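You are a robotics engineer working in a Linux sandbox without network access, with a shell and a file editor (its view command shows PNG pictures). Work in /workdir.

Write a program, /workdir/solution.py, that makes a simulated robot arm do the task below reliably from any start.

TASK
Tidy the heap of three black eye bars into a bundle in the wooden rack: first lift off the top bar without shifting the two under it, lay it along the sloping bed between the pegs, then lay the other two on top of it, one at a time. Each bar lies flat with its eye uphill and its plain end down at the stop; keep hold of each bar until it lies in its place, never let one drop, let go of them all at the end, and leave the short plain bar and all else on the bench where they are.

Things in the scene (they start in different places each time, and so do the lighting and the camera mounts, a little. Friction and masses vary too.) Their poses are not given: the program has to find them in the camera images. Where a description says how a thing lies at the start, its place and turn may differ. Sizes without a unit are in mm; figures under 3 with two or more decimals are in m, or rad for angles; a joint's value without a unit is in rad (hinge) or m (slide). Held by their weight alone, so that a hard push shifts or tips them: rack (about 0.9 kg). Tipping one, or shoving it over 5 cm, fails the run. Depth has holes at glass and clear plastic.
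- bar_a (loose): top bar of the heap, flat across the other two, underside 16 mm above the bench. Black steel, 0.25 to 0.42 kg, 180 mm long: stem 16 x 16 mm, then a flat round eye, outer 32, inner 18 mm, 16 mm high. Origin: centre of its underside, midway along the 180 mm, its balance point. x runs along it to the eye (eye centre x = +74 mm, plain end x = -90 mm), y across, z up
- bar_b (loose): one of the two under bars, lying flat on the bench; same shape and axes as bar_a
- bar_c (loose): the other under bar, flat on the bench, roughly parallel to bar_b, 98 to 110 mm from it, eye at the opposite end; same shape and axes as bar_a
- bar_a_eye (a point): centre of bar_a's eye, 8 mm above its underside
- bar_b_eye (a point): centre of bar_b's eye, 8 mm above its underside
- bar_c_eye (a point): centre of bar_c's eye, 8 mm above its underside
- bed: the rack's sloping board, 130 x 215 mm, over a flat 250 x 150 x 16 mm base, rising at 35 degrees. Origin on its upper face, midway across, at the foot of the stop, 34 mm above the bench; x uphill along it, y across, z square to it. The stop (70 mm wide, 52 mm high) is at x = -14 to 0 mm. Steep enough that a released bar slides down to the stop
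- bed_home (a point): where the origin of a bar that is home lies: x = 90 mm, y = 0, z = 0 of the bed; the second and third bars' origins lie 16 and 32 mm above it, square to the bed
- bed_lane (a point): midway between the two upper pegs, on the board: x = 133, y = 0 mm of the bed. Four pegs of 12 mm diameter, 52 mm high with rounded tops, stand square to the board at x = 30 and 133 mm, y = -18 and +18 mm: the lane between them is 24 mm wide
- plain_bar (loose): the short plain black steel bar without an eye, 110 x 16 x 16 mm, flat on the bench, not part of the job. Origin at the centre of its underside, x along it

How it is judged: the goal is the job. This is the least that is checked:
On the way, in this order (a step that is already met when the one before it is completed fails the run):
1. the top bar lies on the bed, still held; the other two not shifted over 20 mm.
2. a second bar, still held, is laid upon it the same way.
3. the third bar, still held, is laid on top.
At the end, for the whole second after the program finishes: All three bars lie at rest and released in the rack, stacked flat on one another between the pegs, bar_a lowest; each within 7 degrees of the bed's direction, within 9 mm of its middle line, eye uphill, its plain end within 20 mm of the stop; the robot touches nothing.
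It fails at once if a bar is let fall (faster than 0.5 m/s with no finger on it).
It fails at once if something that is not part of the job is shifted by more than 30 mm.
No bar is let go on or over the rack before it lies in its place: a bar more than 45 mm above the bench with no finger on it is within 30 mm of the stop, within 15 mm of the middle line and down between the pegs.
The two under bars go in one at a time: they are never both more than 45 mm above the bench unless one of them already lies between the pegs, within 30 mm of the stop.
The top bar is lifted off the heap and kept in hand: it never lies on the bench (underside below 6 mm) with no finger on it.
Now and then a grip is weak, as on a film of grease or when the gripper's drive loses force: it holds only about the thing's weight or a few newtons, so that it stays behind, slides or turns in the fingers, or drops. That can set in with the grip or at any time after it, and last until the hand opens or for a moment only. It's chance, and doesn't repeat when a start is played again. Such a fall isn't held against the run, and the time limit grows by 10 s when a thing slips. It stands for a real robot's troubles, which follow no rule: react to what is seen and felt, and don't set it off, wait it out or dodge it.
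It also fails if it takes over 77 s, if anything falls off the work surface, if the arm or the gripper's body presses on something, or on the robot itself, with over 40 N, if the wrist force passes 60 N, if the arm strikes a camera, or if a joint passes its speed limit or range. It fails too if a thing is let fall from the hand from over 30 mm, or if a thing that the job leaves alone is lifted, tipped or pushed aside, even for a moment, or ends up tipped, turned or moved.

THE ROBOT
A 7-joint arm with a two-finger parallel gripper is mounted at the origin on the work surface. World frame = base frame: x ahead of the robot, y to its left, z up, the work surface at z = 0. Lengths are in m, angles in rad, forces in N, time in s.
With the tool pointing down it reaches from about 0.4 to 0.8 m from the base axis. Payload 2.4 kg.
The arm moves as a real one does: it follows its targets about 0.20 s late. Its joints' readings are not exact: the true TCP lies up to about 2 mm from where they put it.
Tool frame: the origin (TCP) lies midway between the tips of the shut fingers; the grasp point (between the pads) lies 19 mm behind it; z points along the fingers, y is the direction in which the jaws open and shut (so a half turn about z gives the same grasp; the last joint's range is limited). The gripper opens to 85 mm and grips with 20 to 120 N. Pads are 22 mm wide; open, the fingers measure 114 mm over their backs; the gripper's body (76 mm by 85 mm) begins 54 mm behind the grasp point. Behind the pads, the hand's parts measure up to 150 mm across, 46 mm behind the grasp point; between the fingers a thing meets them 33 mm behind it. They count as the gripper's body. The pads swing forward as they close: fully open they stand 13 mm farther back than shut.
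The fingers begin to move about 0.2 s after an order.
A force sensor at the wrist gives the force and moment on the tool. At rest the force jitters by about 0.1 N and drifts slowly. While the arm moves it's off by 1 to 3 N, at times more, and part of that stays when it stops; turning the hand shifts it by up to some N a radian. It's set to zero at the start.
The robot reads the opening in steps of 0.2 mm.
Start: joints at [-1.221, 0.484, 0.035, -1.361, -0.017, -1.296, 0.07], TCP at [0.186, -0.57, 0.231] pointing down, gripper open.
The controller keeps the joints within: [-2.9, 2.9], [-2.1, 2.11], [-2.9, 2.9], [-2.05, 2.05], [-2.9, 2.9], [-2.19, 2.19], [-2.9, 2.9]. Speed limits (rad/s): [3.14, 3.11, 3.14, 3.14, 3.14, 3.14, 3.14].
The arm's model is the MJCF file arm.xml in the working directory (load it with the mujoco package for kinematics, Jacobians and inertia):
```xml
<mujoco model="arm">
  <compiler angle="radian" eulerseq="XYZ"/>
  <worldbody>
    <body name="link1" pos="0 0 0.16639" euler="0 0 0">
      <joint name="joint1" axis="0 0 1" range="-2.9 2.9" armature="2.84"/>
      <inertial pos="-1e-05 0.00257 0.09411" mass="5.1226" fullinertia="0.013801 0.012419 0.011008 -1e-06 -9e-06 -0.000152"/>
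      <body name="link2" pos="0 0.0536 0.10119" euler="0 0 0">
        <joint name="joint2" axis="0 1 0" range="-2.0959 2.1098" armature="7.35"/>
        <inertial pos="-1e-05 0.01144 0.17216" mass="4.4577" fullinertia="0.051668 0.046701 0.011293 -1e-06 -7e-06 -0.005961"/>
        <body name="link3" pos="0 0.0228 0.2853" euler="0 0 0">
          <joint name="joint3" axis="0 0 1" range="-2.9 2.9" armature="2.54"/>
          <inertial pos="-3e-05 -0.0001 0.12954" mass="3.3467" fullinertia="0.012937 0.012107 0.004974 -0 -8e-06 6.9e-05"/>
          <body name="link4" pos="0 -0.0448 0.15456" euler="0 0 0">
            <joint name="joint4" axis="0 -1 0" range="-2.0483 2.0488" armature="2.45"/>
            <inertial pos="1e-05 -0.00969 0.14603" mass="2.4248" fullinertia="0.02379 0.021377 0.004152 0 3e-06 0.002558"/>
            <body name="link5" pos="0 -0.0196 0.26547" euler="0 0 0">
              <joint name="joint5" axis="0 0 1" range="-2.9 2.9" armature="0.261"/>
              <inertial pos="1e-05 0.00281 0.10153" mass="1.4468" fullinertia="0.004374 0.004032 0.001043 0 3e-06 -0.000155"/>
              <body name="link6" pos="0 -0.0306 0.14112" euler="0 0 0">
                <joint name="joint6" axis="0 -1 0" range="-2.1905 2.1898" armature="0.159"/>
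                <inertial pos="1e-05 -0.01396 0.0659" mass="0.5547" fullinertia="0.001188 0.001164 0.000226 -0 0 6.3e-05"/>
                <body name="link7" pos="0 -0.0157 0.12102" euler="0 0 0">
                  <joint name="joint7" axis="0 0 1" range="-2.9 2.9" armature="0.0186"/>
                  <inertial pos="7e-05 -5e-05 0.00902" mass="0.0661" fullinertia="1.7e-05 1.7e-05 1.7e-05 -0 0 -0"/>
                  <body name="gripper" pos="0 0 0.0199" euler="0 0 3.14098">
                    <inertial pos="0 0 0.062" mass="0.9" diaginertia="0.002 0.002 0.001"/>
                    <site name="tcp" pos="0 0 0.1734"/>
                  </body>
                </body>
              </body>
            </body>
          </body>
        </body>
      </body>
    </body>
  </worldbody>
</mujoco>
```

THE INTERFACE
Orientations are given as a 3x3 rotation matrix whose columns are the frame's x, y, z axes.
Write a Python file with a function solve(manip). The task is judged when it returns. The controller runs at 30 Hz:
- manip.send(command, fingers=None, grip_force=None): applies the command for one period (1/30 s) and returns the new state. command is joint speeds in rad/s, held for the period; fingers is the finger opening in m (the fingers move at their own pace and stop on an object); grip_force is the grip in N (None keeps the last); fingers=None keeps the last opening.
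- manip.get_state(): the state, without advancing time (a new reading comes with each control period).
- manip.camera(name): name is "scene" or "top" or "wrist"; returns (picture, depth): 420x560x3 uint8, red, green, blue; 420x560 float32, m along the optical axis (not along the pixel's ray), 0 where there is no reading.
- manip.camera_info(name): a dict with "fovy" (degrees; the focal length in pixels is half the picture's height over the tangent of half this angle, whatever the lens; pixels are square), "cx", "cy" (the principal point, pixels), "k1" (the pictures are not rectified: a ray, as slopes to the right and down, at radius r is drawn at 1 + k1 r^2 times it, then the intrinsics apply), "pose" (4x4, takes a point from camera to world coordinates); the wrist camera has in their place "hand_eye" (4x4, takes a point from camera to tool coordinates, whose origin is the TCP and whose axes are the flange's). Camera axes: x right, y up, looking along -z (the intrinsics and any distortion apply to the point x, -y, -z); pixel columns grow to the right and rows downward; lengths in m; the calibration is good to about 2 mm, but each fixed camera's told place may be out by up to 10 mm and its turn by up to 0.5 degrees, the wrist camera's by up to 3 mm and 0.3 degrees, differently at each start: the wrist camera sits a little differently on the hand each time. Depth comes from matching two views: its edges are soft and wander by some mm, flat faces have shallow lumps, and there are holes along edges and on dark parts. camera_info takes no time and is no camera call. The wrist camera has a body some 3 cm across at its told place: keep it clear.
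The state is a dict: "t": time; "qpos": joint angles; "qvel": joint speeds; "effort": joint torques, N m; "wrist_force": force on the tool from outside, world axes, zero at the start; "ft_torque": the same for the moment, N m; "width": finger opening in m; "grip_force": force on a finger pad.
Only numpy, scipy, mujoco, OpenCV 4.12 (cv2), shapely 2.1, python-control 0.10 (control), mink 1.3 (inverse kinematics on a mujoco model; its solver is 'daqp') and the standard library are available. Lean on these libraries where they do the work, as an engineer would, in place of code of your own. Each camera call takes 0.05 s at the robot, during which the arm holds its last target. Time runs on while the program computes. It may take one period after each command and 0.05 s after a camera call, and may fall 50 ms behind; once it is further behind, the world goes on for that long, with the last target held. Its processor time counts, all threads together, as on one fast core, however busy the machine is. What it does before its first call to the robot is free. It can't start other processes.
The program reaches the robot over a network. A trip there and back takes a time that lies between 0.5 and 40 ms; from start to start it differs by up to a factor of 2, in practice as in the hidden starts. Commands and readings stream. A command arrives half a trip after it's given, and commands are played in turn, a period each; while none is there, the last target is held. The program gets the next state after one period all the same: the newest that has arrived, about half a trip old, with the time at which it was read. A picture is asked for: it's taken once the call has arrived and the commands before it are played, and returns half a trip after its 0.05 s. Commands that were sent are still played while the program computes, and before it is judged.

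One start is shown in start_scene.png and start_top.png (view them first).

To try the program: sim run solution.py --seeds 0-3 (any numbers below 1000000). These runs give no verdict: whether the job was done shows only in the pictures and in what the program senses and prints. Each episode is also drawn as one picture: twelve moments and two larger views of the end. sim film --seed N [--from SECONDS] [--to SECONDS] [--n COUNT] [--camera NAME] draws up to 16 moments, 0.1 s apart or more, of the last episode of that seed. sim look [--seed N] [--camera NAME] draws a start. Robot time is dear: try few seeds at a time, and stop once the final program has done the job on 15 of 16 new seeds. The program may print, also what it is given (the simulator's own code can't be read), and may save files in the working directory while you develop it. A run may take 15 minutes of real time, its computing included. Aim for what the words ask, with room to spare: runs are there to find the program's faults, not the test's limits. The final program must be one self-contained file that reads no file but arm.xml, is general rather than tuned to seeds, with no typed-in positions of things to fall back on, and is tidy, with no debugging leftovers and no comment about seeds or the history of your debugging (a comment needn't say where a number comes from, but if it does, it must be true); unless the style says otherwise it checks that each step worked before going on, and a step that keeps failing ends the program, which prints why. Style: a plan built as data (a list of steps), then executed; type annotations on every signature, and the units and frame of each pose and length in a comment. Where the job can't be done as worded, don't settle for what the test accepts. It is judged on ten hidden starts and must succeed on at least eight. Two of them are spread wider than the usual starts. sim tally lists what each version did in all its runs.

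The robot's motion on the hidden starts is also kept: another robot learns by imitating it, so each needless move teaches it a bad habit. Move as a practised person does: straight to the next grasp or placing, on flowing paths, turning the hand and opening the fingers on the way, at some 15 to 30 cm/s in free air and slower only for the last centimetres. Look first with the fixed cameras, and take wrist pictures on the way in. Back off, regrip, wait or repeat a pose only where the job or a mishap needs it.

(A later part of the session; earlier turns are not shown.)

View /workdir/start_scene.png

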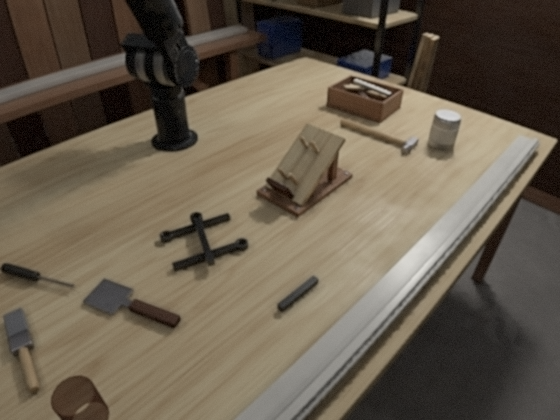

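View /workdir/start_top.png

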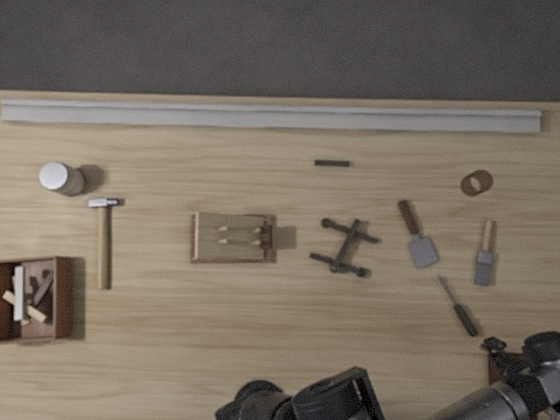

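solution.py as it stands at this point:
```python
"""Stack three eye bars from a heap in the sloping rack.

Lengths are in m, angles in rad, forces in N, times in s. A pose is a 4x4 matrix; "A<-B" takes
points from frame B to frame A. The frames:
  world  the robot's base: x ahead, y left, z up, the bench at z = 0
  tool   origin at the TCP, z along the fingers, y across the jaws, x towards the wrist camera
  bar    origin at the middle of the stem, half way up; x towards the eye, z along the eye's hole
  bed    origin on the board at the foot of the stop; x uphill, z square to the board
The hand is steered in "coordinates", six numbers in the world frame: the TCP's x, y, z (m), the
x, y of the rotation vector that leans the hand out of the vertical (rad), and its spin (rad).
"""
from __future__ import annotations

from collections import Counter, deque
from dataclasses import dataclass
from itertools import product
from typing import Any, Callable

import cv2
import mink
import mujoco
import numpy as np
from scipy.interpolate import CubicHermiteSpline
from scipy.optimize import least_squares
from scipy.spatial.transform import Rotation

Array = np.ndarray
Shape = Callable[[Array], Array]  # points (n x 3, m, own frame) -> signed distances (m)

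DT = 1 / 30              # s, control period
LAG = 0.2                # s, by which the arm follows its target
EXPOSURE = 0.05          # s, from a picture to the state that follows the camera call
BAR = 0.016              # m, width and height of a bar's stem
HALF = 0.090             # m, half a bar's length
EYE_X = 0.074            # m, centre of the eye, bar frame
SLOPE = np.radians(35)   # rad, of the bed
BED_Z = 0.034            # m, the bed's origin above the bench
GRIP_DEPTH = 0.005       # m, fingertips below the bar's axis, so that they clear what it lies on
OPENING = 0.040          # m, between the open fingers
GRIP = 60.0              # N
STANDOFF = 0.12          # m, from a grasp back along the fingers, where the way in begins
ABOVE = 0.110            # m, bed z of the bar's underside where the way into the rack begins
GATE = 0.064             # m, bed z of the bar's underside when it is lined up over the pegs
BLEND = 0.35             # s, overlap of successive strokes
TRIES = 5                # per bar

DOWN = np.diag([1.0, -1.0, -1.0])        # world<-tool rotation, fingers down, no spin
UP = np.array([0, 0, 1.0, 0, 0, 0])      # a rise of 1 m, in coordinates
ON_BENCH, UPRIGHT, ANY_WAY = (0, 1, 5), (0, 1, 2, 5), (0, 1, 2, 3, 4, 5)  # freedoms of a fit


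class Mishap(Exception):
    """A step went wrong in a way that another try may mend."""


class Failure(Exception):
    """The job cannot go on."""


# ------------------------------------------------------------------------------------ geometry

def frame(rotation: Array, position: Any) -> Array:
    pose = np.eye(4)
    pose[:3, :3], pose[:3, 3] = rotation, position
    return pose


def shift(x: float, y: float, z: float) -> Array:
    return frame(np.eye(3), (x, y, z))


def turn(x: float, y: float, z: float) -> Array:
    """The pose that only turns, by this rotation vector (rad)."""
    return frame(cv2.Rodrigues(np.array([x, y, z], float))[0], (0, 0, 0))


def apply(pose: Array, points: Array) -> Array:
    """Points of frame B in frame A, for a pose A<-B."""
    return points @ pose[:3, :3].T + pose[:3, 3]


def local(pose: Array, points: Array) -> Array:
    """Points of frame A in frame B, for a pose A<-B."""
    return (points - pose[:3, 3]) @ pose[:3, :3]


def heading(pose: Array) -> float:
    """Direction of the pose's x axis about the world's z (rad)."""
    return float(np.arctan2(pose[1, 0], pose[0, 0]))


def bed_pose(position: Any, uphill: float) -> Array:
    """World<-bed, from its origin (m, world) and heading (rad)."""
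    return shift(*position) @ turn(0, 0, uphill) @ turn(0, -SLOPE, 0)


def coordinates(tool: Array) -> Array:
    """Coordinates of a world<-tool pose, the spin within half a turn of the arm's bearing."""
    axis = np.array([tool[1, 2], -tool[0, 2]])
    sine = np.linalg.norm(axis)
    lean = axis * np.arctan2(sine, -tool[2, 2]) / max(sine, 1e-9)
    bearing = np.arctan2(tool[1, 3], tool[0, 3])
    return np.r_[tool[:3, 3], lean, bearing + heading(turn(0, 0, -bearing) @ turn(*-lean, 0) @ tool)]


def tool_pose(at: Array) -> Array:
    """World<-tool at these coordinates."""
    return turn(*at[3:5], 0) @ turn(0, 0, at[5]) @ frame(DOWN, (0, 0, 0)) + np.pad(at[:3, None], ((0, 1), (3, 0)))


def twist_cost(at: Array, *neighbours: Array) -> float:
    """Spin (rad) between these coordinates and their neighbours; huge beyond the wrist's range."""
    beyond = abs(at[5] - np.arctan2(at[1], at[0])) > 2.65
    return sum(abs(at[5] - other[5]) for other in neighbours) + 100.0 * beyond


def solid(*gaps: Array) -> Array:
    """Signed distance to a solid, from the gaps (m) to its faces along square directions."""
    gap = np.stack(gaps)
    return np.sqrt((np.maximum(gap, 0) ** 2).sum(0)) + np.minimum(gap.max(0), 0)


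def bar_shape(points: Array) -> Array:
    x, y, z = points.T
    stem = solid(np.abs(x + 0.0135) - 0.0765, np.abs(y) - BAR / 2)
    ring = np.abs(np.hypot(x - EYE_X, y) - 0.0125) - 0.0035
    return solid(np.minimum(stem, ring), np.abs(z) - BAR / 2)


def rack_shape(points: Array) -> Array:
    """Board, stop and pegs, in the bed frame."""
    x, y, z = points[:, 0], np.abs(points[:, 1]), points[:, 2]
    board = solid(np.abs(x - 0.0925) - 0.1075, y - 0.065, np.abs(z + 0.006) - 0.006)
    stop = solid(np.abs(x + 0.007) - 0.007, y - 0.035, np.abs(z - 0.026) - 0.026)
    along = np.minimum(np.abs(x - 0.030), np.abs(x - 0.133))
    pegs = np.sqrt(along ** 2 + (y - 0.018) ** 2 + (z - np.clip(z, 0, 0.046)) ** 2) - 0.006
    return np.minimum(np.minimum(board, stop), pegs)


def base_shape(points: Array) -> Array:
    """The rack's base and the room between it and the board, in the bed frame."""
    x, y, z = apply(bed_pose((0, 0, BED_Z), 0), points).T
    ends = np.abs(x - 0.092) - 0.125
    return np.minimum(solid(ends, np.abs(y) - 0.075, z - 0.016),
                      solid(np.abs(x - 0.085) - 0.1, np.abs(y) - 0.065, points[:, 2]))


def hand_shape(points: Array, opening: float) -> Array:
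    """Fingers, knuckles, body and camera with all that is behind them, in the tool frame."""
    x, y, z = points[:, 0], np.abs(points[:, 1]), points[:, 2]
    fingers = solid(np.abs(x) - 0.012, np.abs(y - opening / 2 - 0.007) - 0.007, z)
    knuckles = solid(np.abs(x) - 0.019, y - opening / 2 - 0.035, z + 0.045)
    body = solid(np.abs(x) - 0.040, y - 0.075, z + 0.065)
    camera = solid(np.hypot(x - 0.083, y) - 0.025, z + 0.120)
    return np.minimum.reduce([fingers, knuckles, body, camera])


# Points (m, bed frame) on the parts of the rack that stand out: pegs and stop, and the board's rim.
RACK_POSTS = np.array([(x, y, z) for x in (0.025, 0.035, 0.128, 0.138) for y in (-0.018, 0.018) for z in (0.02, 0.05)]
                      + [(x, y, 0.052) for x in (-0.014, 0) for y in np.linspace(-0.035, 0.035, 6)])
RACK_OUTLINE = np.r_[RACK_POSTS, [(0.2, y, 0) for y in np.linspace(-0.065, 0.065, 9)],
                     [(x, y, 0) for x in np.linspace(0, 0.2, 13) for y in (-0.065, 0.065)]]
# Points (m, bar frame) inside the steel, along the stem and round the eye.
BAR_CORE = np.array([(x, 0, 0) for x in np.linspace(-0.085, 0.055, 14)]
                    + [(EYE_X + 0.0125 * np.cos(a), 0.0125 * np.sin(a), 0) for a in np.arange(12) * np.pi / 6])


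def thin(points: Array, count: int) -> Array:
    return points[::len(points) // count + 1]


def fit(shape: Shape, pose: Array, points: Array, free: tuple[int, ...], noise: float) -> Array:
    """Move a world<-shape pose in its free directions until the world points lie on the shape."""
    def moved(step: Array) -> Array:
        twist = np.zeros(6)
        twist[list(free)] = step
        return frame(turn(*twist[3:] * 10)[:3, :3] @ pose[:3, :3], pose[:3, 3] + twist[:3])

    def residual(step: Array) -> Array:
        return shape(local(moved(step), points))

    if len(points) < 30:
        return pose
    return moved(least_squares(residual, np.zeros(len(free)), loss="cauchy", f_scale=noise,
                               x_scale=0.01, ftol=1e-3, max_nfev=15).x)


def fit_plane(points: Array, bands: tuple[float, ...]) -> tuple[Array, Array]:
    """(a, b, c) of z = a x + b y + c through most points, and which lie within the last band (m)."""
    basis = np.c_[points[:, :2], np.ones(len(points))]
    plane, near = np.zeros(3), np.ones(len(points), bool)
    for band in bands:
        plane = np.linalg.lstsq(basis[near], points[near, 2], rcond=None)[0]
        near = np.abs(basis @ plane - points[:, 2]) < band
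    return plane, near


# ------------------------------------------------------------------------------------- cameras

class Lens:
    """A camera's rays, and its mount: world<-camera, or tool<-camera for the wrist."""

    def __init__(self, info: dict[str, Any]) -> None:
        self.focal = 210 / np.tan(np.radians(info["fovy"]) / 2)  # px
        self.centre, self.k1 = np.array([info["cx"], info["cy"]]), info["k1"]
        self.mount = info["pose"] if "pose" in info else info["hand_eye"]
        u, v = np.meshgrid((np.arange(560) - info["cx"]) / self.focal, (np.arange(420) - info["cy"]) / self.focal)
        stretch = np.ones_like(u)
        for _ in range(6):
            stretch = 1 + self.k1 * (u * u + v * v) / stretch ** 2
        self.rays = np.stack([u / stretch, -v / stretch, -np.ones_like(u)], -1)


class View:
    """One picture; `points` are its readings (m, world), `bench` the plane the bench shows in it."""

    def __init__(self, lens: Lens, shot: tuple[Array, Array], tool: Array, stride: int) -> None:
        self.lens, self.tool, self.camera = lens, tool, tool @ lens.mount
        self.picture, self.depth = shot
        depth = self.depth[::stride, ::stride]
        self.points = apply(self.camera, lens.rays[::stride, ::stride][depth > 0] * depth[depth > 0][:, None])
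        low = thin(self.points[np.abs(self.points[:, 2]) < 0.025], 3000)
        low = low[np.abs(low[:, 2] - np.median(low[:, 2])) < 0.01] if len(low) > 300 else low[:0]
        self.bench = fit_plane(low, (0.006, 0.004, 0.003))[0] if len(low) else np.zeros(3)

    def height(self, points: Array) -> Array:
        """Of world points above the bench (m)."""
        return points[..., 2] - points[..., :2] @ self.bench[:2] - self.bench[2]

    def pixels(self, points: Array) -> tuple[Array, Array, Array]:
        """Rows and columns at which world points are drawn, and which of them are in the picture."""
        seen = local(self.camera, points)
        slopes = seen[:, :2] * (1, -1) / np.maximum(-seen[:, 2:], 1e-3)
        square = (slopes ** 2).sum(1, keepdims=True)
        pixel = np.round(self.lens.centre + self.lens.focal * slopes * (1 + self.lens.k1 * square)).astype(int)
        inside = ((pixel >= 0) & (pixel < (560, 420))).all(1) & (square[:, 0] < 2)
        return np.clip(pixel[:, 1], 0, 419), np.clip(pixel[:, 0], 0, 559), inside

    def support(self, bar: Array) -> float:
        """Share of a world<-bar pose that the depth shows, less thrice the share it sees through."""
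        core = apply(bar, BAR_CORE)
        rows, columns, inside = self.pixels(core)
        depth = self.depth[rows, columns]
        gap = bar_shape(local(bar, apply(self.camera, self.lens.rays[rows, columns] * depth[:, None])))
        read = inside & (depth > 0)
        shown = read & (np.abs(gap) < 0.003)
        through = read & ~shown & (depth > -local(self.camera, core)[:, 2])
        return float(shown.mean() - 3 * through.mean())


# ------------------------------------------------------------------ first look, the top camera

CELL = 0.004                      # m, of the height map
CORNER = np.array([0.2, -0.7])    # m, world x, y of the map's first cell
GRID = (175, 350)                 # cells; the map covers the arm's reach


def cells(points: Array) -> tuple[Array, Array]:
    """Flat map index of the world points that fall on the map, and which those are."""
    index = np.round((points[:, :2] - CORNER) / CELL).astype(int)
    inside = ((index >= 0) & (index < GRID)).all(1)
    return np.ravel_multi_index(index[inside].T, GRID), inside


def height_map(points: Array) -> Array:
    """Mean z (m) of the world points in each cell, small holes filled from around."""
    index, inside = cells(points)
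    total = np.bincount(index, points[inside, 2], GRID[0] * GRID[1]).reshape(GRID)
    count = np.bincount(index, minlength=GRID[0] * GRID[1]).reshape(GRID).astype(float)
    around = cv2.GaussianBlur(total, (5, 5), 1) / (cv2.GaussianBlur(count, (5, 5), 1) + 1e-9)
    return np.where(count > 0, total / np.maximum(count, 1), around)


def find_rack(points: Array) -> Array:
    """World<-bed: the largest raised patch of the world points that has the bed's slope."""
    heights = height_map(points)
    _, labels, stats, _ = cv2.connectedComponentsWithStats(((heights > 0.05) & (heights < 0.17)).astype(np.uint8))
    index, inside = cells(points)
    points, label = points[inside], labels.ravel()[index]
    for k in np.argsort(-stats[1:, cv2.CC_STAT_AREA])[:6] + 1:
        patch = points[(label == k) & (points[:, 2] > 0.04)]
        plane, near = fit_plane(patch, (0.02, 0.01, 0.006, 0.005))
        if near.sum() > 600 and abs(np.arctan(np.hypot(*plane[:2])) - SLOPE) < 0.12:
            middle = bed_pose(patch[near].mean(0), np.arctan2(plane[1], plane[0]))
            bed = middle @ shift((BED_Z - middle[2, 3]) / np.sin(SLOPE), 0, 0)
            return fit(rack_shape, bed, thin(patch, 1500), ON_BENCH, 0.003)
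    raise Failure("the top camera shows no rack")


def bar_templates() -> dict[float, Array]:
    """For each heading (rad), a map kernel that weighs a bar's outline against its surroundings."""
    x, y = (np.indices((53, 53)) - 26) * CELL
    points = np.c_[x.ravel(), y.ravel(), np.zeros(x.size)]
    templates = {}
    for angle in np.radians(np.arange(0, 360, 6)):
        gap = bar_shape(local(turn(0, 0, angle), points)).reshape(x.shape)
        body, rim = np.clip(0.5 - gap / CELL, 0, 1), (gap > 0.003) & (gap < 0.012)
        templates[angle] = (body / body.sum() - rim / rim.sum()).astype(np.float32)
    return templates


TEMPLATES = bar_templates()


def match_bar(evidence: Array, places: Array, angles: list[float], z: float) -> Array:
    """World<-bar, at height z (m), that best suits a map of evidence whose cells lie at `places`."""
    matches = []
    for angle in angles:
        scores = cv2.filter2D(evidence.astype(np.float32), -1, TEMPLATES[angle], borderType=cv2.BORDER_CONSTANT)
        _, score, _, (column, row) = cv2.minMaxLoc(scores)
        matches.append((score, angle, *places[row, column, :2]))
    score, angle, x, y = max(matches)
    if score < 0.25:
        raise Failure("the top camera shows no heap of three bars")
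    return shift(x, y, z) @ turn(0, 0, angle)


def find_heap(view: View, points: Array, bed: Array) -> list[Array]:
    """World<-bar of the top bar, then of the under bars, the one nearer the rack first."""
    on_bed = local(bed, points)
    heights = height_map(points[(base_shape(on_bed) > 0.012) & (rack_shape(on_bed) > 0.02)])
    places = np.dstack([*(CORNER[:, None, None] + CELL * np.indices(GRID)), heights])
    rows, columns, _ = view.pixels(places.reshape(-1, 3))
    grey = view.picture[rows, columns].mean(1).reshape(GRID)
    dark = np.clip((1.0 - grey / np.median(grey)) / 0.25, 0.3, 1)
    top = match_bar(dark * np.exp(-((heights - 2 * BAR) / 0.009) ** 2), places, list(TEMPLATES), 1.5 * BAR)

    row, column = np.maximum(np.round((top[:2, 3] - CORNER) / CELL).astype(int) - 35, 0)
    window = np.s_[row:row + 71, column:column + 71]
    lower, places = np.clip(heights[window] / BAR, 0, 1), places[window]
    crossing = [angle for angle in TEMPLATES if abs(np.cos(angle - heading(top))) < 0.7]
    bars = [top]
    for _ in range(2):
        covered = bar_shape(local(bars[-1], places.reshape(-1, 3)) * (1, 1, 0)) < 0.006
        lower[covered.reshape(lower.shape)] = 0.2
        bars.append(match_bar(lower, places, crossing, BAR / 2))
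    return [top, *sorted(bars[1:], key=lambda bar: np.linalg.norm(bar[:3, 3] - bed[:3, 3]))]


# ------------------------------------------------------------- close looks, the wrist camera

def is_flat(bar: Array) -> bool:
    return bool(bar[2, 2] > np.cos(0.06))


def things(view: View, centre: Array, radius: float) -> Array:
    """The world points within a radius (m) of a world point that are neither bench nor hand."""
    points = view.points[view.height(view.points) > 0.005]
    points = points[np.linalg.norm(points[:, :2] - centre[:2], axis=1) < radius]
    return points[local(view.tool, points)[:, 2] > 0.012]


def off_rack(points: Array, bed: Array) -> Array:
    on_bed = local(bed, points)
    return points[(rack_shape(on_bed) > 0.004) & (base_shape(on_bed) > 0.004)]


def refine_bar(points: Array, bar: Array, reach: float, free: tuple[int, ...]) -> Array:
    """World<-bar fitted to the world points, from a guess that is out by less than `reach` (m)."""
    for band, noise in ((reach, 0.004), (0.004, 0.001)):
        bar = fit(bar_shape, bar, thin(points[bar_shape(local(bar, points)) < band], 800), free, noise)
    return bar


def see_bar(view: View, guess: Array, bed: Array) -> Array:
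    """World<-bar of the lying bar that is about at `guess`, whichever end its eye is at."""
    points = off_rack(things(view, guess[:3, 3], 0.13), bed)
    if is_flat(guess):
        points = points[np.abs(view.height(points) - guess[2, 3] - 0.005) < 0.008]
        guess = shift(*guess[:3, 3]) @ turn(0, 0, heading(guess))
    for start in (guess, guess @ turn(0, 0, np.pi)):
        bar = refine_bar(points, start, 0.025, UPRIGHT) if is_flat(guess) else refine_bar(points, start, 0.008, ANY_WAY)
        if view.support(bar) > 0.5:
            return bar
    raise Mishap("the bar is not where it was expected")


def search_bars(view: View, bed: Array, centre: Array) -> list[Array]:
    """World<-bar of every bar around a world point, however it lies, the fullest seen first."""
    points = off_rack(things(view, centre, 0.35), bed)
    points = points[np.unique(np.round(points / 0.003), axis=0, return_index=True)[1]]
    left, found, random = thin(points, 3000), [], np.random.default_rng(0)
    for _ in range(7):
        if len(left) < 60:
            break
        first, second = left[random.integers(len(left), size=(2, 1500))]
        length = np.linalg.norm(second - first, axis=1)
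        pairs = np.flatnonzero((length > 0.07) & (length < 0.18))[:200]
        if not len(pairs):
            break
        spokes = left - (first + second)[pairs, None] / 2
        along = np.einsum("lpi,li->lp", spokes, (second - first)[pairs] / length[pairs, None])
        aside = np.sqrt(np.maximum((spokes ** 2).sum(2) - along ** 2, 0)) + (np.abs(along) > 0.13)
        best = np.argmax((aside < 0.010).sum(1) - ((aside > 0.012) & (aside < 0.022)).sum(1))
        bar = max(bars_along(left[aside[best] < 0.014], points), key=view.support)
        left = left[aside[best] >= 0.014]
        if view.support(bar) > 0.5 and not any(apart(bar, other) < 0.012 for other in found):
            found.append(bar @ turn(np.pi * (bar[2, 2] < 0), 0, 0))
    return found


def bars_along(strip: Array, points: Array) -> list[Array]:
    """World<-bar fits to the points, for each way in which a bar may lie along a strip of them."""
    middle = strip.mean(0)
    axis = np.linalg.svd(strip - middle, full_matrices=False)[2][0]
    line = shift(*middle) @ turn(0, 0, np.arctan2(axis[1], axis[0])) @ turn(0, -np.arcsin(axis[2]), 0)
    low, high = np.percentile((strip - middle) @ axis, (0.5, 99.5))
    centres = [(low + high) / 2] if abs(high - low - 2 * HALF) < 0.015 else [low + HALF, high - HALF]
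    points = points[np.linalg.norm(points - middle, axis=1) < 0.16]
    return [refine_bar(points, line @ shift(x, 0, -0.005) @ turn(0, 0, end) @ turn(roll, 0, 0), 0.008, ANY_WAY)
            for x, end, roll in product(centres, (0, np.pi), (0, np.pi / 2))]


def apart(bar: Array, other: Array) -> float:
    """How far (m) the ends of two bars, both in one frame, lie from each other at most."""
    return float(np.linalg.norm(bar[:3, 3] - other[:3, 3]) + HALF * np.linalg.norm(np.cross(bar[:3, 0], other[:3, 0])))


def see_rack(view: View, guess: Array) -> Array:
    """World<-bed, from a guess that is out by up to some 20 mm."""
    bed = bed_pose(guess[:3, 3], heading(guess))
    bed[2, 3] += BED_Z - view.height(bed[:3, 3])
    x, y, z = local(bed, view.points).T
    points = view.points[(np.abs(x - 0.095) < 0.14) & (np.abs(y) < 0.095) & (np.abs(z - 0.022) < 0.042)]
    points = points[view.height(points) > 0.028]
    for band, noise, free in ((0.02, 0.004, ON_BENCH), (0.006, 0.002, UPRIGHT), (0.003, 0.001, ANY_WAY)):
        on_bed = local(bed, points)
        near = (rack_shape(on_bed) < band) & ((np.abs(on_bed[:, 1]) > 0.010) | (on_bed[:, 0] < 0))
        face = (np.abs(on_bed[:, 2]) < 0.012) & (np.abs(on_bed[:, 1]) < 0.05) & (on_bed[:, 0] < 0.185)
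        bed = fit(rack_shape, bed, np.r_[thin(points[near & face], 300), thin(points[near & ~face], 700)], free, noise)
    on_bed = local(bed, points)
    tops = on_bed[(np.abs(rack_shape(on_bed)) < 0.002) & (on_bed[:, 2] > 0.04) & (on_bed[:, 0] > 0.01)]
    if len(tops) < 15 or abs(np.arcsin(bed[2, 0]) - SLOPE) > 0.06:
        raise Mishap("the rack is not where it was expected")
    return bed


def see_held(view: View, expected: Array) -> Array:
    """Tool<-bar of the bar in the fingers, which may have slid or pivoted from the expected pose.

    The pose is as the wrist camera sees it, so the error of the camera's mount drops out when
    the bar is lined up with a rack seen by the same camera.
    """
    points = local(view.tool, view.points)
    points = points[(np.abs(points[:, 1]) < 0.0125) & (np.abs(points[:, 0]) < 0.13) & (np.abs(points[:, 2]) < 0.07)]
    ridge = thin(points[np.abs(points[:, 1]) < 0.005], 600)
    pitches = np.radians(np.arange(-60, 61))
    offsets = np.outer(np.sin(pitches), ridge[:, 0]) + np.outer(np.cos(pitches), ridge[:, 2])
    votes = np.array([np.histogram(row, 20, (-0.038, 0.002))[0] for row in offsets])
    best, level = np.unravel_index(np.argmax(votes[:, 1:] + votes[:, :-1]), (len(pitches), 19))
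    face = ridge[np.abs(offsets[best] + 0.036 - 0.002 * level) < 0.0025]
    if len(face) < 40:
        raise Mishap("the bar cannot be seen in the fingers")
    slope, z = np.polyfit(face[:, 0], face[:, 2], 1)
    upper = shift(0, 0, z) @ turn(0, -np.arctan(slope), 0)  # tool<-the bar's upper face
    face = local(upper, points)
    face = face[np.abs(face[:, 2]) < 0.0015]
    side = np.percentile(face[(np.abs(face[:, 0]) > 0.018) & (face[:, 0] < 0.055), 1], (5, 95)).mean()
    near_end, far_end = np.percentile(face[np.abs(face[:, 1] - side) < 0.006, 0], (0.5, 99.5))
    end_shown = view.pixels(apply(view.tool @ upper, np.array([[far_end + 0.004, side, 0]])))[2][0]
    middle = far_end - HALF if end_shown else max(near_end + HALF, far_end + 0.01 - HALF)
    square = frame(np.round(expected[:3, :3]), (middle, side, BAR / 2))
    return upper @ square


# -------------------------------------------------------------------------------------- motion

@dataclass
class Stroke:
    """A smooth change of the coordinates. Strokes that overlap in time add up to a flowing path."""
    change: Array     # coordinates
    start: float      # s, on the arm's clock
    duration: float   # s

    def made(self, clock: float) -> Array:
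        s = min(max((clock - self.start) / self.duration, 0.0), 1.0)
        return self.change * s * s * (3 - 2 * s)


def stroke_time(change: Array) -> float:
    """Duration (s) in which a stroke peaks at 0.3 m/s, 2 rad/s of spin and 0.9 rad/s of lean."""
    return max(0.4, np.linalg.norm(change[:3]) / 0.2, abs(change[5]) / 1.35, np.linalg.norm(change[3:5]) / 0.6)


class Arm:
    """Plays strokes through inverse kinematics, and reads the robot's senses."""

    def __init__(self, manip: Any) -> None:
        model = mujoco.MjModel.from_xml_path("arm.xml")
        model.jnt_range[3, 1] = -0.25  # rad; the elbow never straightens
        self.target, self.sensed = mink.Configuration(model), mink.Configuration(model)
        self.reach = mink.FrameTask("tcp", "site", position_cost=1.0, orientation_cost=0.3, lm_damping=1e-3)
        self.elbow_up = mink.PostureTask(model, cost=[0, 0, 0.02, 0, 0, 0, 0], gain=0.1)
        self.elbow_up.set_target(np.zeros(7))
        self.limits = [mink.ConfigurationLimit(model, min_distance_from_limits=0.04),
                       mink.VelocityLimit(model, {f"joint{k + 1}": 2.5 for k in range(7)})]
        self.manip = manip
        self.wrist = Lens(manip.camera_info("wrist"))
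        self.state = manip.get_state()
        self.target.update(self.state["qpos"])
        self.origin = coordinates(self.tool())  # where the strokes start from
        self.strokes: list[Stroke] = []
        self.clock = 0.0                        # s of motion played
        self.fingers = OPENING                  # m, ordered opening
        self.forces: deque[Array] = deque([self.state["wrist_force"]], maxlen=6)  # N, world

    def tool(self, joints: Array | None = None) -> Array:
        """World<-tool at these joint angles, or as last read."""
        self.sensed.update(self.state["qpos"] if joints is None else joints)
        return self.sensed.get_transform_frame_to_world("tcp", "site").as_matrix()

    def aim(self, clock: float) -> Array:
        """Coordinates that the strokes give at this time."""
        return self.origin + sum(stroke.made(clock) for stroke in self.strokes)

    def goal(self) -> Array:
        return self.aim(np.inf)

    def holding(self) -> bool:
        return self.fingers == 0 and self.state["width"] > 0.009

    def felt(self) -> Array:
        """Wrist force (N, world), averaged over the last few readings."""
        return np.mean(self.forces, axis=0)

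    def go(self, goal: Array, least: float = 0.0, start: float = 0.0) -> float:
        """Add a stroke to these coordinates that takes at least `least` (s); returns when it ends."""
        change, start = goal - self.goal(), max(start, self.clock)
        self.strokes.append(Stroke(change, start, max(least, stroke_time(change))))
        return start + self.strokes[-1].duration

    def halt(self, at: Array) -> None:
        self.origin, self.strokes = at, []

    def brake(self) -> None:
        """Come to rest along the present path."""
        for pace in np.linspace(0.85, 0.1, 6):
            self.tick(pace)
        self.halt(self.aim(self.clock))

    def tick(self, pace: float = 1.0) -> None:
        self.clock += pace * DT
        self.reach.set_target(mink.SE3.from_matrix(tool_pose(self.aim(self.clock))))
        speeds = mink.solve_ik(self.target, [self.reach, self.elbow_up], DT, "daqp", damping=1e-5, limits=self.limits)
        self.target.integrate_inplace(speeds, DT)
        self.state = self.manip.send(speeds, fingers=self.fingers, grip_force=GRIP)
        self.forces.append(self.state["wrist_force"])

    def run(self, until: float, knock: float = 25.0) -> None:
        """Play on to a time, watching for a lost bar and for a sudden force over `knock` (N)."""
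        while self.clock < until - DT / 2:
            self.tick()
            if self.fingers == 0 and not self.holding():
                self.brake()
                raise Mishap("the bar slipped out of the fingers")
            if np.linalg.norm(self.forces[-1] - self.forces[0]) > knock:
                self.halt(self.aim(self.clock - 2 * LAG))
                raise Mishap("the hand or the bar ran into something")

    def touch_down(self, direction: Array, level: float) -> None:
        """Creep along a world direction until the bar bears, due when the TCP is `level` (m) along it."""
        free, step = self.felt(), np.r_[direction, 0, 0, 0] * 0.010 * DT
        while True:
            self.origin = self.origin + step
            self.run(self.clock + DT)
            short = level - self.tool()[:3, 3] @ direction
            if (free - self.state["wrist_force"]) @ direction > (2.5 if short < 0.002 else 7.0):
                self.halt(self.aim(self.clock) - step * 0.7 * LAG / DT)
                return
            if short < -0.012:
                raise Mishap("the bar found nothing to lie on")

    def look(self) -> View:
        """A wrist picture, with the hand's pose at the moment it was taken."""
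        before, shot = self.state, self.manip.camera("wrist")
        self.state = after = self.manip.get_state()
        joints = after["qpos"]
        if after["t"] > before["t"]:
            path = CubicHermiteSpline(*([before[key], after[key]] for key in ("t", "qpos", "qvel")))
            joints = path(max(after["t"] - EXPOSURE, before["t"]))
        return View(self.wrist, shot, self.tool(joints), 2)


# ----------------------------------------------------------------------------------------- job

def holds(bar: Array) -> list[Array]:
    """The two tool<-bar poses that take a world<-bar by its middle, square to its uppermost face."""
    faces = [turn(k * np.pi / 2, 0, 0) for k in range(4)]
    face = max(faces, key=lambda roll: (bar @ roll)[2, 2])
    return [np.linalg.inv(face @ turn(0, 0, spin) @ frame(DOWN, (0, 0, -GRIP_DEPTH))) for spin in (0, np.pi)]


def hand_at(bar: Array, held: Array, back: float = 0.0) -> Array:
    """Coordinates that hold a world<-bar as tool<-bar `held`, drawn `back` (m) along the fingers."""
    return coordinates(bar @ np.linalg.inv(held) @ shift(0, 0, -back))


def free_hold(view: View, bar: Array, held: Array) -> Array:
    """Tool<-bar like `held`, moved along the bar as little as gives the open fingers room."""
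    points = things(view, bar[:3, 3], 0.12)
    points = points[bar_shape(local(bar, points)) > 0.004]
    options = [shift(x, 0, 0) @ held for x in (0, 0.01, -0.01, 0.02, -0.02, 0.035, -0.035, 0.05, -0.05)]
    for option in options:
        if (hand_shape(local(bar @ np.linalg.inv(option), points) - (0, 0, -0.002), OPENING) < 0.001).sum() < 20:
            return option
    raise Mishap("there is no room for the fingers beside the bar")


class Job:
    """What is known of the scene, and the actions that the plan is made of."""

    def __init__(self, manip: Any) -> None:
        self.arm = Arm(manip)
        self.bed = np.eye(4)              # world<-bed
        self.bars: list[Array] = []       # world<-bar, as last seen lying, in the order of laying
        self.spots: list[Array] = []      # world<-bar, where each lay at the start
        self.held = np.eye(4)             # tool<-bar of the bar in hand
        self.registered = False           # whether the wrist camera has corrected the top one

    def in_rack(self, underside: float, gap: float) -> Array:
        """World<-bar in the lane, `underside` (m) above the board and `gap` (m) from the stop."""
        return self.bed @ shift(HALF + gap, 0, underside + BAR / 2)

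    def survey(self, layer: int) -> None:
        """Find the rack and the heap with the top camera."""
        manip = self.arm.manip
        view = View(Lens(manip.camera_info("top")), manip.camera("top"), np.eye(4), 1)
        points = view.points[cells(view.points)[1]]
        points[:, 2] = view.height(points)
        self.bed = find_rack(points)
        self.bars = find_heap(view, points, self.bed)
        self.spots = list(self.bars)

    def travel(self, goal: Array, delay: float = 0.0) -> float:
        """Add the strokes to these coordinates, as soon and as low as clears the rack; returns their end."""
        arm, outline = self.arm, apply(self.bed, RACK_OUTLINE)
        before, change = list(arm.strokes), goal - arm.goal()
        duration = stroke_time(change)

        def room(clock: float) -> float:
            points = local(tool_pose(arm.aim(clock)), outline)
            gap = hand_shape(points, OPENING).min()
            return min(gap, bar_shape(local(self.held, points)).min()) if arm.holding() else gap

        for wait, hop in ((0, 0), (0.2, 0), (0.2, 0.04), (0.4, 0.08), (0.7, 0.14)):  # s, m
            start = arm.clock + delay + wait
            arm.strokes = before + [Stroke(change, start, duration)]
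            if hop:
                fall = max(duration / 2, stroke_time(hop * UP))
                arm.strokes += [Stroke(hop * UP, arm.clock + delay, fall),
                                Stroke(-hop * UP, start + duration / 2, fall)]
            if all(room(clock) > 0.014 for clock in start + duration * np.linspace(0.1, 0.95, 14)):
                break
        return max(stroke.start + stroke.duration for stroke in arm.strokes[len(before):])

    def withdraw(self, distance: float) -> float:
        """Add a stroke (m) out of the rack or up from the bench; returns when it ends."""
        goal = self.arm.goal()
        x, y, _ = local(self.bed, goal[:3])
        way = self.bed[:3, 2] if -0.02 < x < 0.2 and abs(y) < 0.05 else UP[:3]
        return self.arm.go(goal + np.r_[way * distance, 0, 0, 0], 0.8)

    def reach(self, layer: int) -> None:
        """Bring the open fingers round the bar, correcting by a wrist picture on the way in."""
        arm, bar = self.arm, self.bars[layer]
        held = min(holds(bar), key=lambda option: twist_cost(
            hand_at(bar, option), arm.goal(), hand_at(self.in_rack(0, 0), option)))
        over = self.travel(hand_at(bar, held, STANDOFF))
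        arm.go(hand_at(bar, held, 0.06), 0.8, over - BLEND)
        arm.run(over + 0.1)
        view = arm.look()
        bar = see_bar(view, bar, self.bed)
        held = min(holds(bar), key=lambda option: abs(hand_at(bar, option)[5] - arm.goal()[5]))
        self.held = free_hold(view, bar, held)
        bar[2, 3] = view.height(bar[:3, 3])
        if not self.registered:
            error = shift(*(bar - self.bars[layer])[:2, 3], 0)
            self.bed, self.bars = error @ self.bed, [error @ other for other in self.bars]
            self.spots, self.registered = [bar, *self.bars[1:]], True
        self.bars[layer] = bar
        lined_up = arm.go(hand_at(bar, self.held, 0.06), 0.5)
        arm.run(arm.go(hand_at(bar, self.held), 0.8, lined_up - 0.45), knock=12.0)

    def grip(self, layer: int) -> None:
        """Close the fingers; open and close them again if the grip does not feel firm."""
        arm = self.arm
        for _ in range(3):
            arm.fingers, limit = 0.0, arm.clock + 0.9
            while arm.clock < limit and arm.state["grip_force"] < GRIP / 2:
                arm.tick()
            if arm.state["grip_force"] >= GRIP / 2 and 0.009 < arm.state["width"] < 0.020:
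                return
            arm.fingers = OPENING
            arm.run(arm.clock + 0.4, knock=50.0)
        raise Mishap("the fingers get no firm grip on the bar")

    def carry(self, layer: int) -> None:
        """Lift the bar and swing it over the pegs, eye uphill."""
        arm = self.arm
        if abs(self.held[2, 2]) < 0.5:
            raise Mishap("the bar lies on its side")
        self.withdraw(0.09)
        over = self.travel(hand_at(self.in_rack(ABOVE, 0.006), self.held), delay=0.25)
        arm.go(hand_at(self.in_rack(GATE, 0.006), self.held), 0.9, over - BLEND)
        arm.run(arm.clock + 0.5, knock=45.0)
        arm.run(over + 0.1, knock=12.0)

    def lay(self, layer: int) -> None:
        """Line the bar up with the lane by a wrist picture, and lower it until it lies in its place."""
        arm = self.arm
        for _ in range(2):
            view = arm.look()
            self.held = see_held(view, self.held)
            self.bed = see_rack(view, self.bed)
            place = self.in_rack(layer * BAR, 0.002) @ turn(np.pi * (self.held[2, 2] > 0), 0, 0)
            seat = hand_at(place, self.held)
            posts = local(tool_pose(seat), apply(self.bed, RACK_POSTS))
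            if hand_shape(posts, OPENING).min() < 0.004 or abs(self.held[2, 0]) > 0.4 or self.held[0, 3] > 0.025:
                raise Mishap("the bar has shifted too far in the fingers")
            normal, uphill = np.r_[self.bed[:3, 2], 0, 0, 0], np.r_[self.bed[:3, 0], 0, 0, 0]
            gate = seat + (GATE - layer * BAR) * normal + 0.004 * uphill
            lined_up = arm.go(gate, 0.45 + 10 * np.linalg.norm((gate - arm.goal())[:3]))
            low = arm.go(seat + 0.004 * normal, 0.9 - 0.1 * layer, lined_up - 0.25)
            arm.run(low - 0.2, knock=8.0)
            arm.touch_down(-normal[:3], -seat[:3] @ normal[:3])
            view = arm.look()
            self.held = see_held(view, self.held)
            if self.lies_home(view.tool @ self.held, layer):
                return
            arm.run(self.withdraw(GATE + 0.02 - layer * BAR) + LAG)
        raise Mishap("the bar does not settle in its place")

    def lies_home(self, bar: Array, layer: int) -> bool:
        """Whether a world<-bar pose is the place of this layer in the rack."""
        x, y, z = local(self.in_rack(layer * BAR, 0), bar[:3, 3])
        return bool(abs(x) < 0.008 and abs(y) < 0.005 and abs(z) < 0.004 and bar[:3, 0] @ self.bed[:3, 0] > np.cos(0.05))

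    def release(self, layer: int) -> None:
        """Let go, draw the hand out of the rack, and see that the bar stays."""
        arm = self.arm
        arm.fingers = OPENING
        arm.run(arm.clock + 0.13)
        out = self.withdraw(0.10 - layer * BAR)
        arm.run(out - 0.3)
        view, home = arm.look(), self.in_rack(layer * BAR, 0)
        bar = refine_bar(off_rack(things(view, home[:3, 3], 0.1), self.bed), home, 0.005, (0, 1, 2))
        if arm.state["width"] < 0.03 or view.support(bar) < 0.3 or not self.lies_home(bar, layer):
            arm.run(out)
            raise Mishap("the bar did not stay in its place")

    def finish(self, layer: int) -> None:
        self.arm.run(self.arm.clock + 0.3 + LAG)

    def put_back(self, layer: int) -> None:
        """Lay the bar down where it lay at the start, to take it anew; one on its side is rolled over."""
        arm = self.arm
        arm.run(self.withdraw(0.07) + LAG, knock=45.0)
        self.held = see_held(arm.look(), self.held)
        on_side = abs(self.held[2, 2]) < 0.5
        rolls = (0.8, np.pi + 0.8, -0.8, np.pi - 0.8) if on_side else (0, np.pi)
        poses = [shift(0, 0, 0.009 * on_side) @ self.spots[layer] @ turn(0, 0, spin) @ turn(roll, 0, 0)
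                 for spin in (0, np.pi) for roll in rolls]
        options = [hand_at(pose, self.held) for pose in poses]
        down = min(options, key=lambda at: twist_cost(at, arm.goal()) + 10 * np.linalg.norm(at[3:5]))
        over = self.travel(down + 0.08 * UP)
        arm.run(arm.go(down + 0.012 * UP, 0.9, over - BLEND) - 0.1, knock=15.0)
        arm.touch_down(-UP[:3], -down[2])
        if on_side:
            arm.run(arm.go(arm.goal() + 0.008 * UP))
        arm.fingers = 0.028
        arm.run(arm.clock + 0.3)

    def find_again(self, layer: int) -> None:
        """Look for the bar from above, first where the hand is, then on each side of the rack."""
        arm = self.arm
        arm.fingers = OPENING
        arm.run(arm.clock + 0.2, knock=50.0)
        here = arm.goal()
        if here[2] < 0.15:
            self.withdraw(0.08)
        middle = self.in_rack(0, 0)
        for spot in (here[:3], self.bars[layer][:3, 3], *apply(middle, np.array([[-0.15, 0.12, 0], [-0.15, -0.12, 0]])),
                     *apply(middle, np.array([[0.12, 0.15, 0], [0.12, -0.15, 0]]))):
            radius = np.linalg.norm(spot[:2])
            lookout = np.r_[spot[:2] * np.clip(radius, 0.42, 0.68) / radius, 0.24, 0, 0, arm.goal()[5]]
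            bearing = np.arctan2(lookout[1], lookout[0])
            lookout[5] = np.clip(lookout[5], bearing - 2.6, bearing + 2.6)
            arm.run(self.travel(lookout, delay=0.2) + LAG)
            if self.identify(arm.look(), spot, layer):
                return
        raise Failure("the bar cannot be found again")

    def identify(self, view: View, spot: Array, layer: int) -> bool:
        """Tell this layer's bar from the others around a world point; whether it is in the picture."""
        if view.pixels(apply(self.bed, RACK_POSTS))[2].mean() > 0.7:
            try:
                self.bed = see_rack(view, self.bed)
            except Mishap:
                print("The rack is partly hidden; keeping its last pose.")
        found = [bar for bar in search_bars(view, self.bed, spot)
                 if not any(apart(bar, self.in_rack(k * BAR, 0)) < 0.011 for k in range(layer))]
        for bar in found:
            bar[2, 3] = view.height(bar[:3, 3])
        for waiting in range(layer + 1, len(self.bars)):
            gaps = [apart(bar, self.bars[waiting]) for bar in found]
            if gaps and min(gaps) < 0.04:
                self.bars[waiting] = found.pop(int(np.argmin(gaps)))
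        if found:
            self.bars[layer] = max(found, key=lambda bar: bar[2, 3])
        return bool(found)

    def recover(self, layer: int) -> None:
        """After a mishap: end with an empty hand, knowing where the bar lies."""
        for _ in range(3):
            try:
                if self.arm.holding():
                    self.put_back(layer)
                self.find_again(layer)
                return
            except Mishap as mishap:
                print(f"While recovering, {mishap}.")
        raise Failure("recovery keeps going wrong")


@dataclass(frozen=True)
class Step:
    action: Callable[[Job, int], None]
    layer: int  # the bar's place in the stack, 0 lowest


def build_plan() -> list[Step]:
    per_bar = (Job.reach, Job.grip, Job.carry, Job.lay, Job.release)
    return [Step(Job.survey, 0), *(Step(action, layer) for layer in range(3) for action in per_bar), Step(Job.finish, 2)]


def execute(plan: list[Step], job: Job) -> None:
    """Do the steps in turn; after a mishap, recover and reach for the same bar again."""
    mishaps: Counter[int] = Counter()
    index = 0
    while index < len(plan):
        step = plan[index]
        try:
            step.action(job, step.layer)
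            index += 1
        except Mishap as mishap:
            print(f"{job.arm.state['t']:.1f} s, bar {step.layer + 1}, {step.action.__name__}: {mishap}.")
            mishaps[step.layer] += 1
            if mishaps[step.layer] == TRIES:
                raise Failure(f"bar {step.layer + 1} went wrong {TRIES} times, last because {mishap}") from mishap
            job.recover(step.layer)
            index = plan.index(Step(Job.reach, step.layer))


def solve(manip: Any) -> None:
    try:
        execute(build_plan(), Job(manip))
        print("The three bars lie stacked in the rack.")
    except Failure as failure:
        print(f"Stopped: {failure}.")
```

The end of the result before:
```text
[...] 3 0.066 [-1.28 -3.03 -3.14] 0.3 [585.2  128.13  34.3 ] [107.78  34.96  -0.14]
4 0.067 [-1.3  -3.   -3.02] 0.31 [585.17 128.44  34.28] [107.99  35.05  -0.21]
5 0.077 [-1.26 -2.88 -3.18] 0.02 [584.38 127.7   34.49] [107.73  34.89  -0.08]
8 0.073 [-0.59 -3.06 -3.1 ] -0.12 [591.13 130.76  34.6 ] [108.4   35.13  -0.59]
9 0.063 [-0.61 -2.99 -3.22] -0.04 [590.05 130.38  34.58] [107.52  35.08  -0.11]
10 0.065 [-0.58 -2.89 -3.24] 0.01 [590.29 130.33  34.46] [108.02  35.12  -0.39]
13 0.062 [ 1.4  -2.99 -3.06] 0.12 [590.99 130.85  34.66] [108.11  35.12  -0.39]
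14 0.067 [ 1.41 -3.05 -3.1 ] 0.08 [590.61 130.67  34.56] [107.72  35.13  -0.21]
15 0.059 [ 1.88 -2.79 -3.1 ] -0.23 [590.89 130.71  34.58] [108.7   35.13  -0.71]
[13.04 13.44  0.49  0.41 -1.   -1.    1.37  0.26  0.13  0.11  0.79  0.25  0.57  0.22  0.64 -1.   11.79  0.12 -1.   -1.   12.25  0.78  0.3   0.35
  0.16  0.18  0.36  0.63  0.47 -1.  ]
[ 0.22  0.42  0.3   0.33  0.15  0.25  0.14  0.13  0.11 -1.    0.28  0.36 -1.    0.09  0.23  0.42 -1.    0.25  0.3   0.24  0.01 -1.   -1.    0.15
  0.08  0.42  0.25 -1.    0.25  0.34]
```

```bash
cd /workdir; python - <<'E'
s=open('solution.py').read()
def rep(a,b):
    global s
    assert s.count(a)==1,a
    s=s.replace(a,b)
rep("""        shown = read & (np.abs(gap) < 0.003)
        through = read & ~shown & (depth > -local(self.camera, core)[:, 2])
        return float(shown.mean() - 3 * through.mean())""",
"""        through = read & (depth > -local(self.camera, core)[:, 2])
        return float((read & ~through & (np.abs(gap) < 0.003)).mean() - 3 * through.mean())""")
rep("""        low = thin(self.points[np.abs(self.points[:, 2]) < 0.025], 3000)
        low = low[np.abs(low[:, 2] - np.median(low[:, 2])) < 0.01] if len(low) > 300 else low[:0]
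        self.bench = fit_plane(low, (0.006, 0.004, 0.003))[0] if len(low) else np.zeros(3)
""","""        low = thin(self.points[np.abs(self.points[:, 2]) < 0.025], 6000)
        low = low[np.linalg.norm(low[:, :2] - self.camera[:2, 3], axis=1) < 0.3 + 0.4 * self.camera[2, 3]]
        self.bench = np.zeros(3)
        if len(low) > 300:
            self.bench = fit_plane(low[np.abs(low[:, 2] - np.median(low[:, 2])) < 0.01], (0.006, 0.004, 0.003))[0]
""")
a=s.index("def see_rack"); b=s.index("def see_held")
s=s[:a]+'''def see_rack(view: View, guess: Array) -> Array:
    """World<-bed, from a guess that is out by up to some 25 mm: first the board, then all its parts."""
    bench = shift(0, 0, view.bench[2]) @ turn(view.bench[1], -view.bench[0], 0)  # world<-levelled world
    bed = bed_pose((*guess[:2, 3], BED_Z), heading(guess))
    x, y, z = local(bed, view.points).T
    points = local(bench, view.points[(np.abs(x - 0.095) < 0.14) & (np.abs(y) < 0.1) & (np.abs(z - 0.022) < 0.042)])
    points = points[points[:, 2] > 0.028]
    board = points[(np.abs(local(bed, points)[:, 2]) < 0.02) & (points[:, 2] > 0.04)]
    if len(board) < 500:
        raise Mishap("the rack is not where it was expected")
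    plane, near = fit_plane(thin(board, 3000), (0.008, 0.004, 0.002, 0.002))
    middle = bed_pose(thin(board, 3000)[near].mean(0), np.arctan2(plane[1], plane[0]))
    side = np.percentile(local(middle, thin(board, 3000)[near])[:, 1], (0.5, 99.5)).mean()
    bed = middle @ shift((BED_Z - middle[2, 3]) / np.sin(SLOPE), side, 0)
    for band, noise in ((0.005, 0.002), (0.003, 0.001)):
        on_bed = local(bed, points)
        near = (rack_shape(on_bed) < band) & ((np.abs(on_bed[:, 1]) > 0.010) | (on_bed[:, 0] < 0))
        face = (np.abs(on_bed[:, 2]) < 0.006) & (np.abs(on_bed[:, 1]) < 0.058) & (on_bed[:, 0] < 0.192)
        sample = np.r_[thin(points[near & face], 300), thin(points[near & ~face], 900)]
        bed = fit(rack_shape, bed, sample, UPRIGHT, noise)
    on_bed = local(bed, points)
    tops = on_bed[(on_bed[:, 2] > 0.04) & (on_bed[:, 0] > 0.01)]
    if (np.abs(rack_shape(tops)) < 0.002).sum() < 15 or abs(bed[2, 3] - BED_Z) > 0.005:
        raise Mishap("the rack's pegs are not where they were expected")
    return bench @ bed


'''+s[b:]
open('solution.py','w').write(s)
E
OMP_NUM_THREADS=1 python t5.py | tail -n +13
```

```text
0.050525665283203125 0.9615384615384616 -0.07692307692307698 [ 7.92 -9.1   0.48] [ 0.    0.   -0.01]
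0.04793834686279297 1.0 -0.11538461538461542 [  2.68 -11.33   0.55] [ 0.01  0.   -0.01]
0.04589438438415527 1.0 -0.11538461538461542 [  6.23 -17.87   0.39] [ 0.    0.   -0.01]
1.426872730255127 [(0.9230769230769231, array([ 0.54, -0.06,  0.01]), np.float64(0.9998202560421179)), (0.8846153846153846, array([ 0.57, -0.15,  0.01]), np.float64(0.999963274740264)), (1.0, array([ 0.56, -0.11,  0.02]), np.float64(0.9999701423591815))]
3 0.041 [-1.28 -3.03 -3.14] 0.3 [585.5  128.33  34.15] [108.08  35.03  -0.25]
4 0.043 [-1.3  -3.   -3.02] 0.31 [585.42 128.41  34.36] [107.96  35.01  -0.25]
5 0.044 [-1.26 -2.88 -3.18] 0.02 [584.96 128.15  34.32] [108.01  34.99  -0.23]
8 0.042 [-0.59 -3.06 -3.1 ] -0.12 [591.21 130.76  34.6 ] [107.91  35.08  -0.37]
9 0.048 [-0.61 -2.99 -3.22] -0.04 [590.96 130.68  34.57] [108.06  35.08  -0.37]
10 0.046 [-0.58 -2.89 -3.24] 0.01 [590.37 130.29  34.43] [107.92  35.07  -0.35]
13 0.043 [ 1.4  -2.99 -3.06] 0.12 [591.25 130.88  34.63] [107.95  35.07  -0.37]
14 0.061 [ 1.41 -3.05 -3.1 ] 0.08 [590.86 130.71  34.63] [107.92  35.06  -0.36]
15 0.048 [ 1.88 -2.79 -3.1 ] -0.23 [590.19 130.27  34.46] [108.01  35.07  -0.35]
[0.13 0.2  0.08 0.03 0.28 0.12 0.12 0.05 0.08 0.1  0.11 0.14 0.12 0.12 0.15 0.14 0.02 0.11 0.04 0.08 0.16 0.29 0.09 0.15 0.12 0.12 0.2  0.09 0.19
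 0.37]
[0.1  0.09 0.1  0.05 0.04 0.15 0.06 0.08 0.15 0.09 0.07 0.09 0.15 0.06 0.07 0.03 0.22 0.11 0.15 0.07 0.05 0.09 0.03 0.2  0.09 0.13 0.28 0.26 0.08
 0.04]
```

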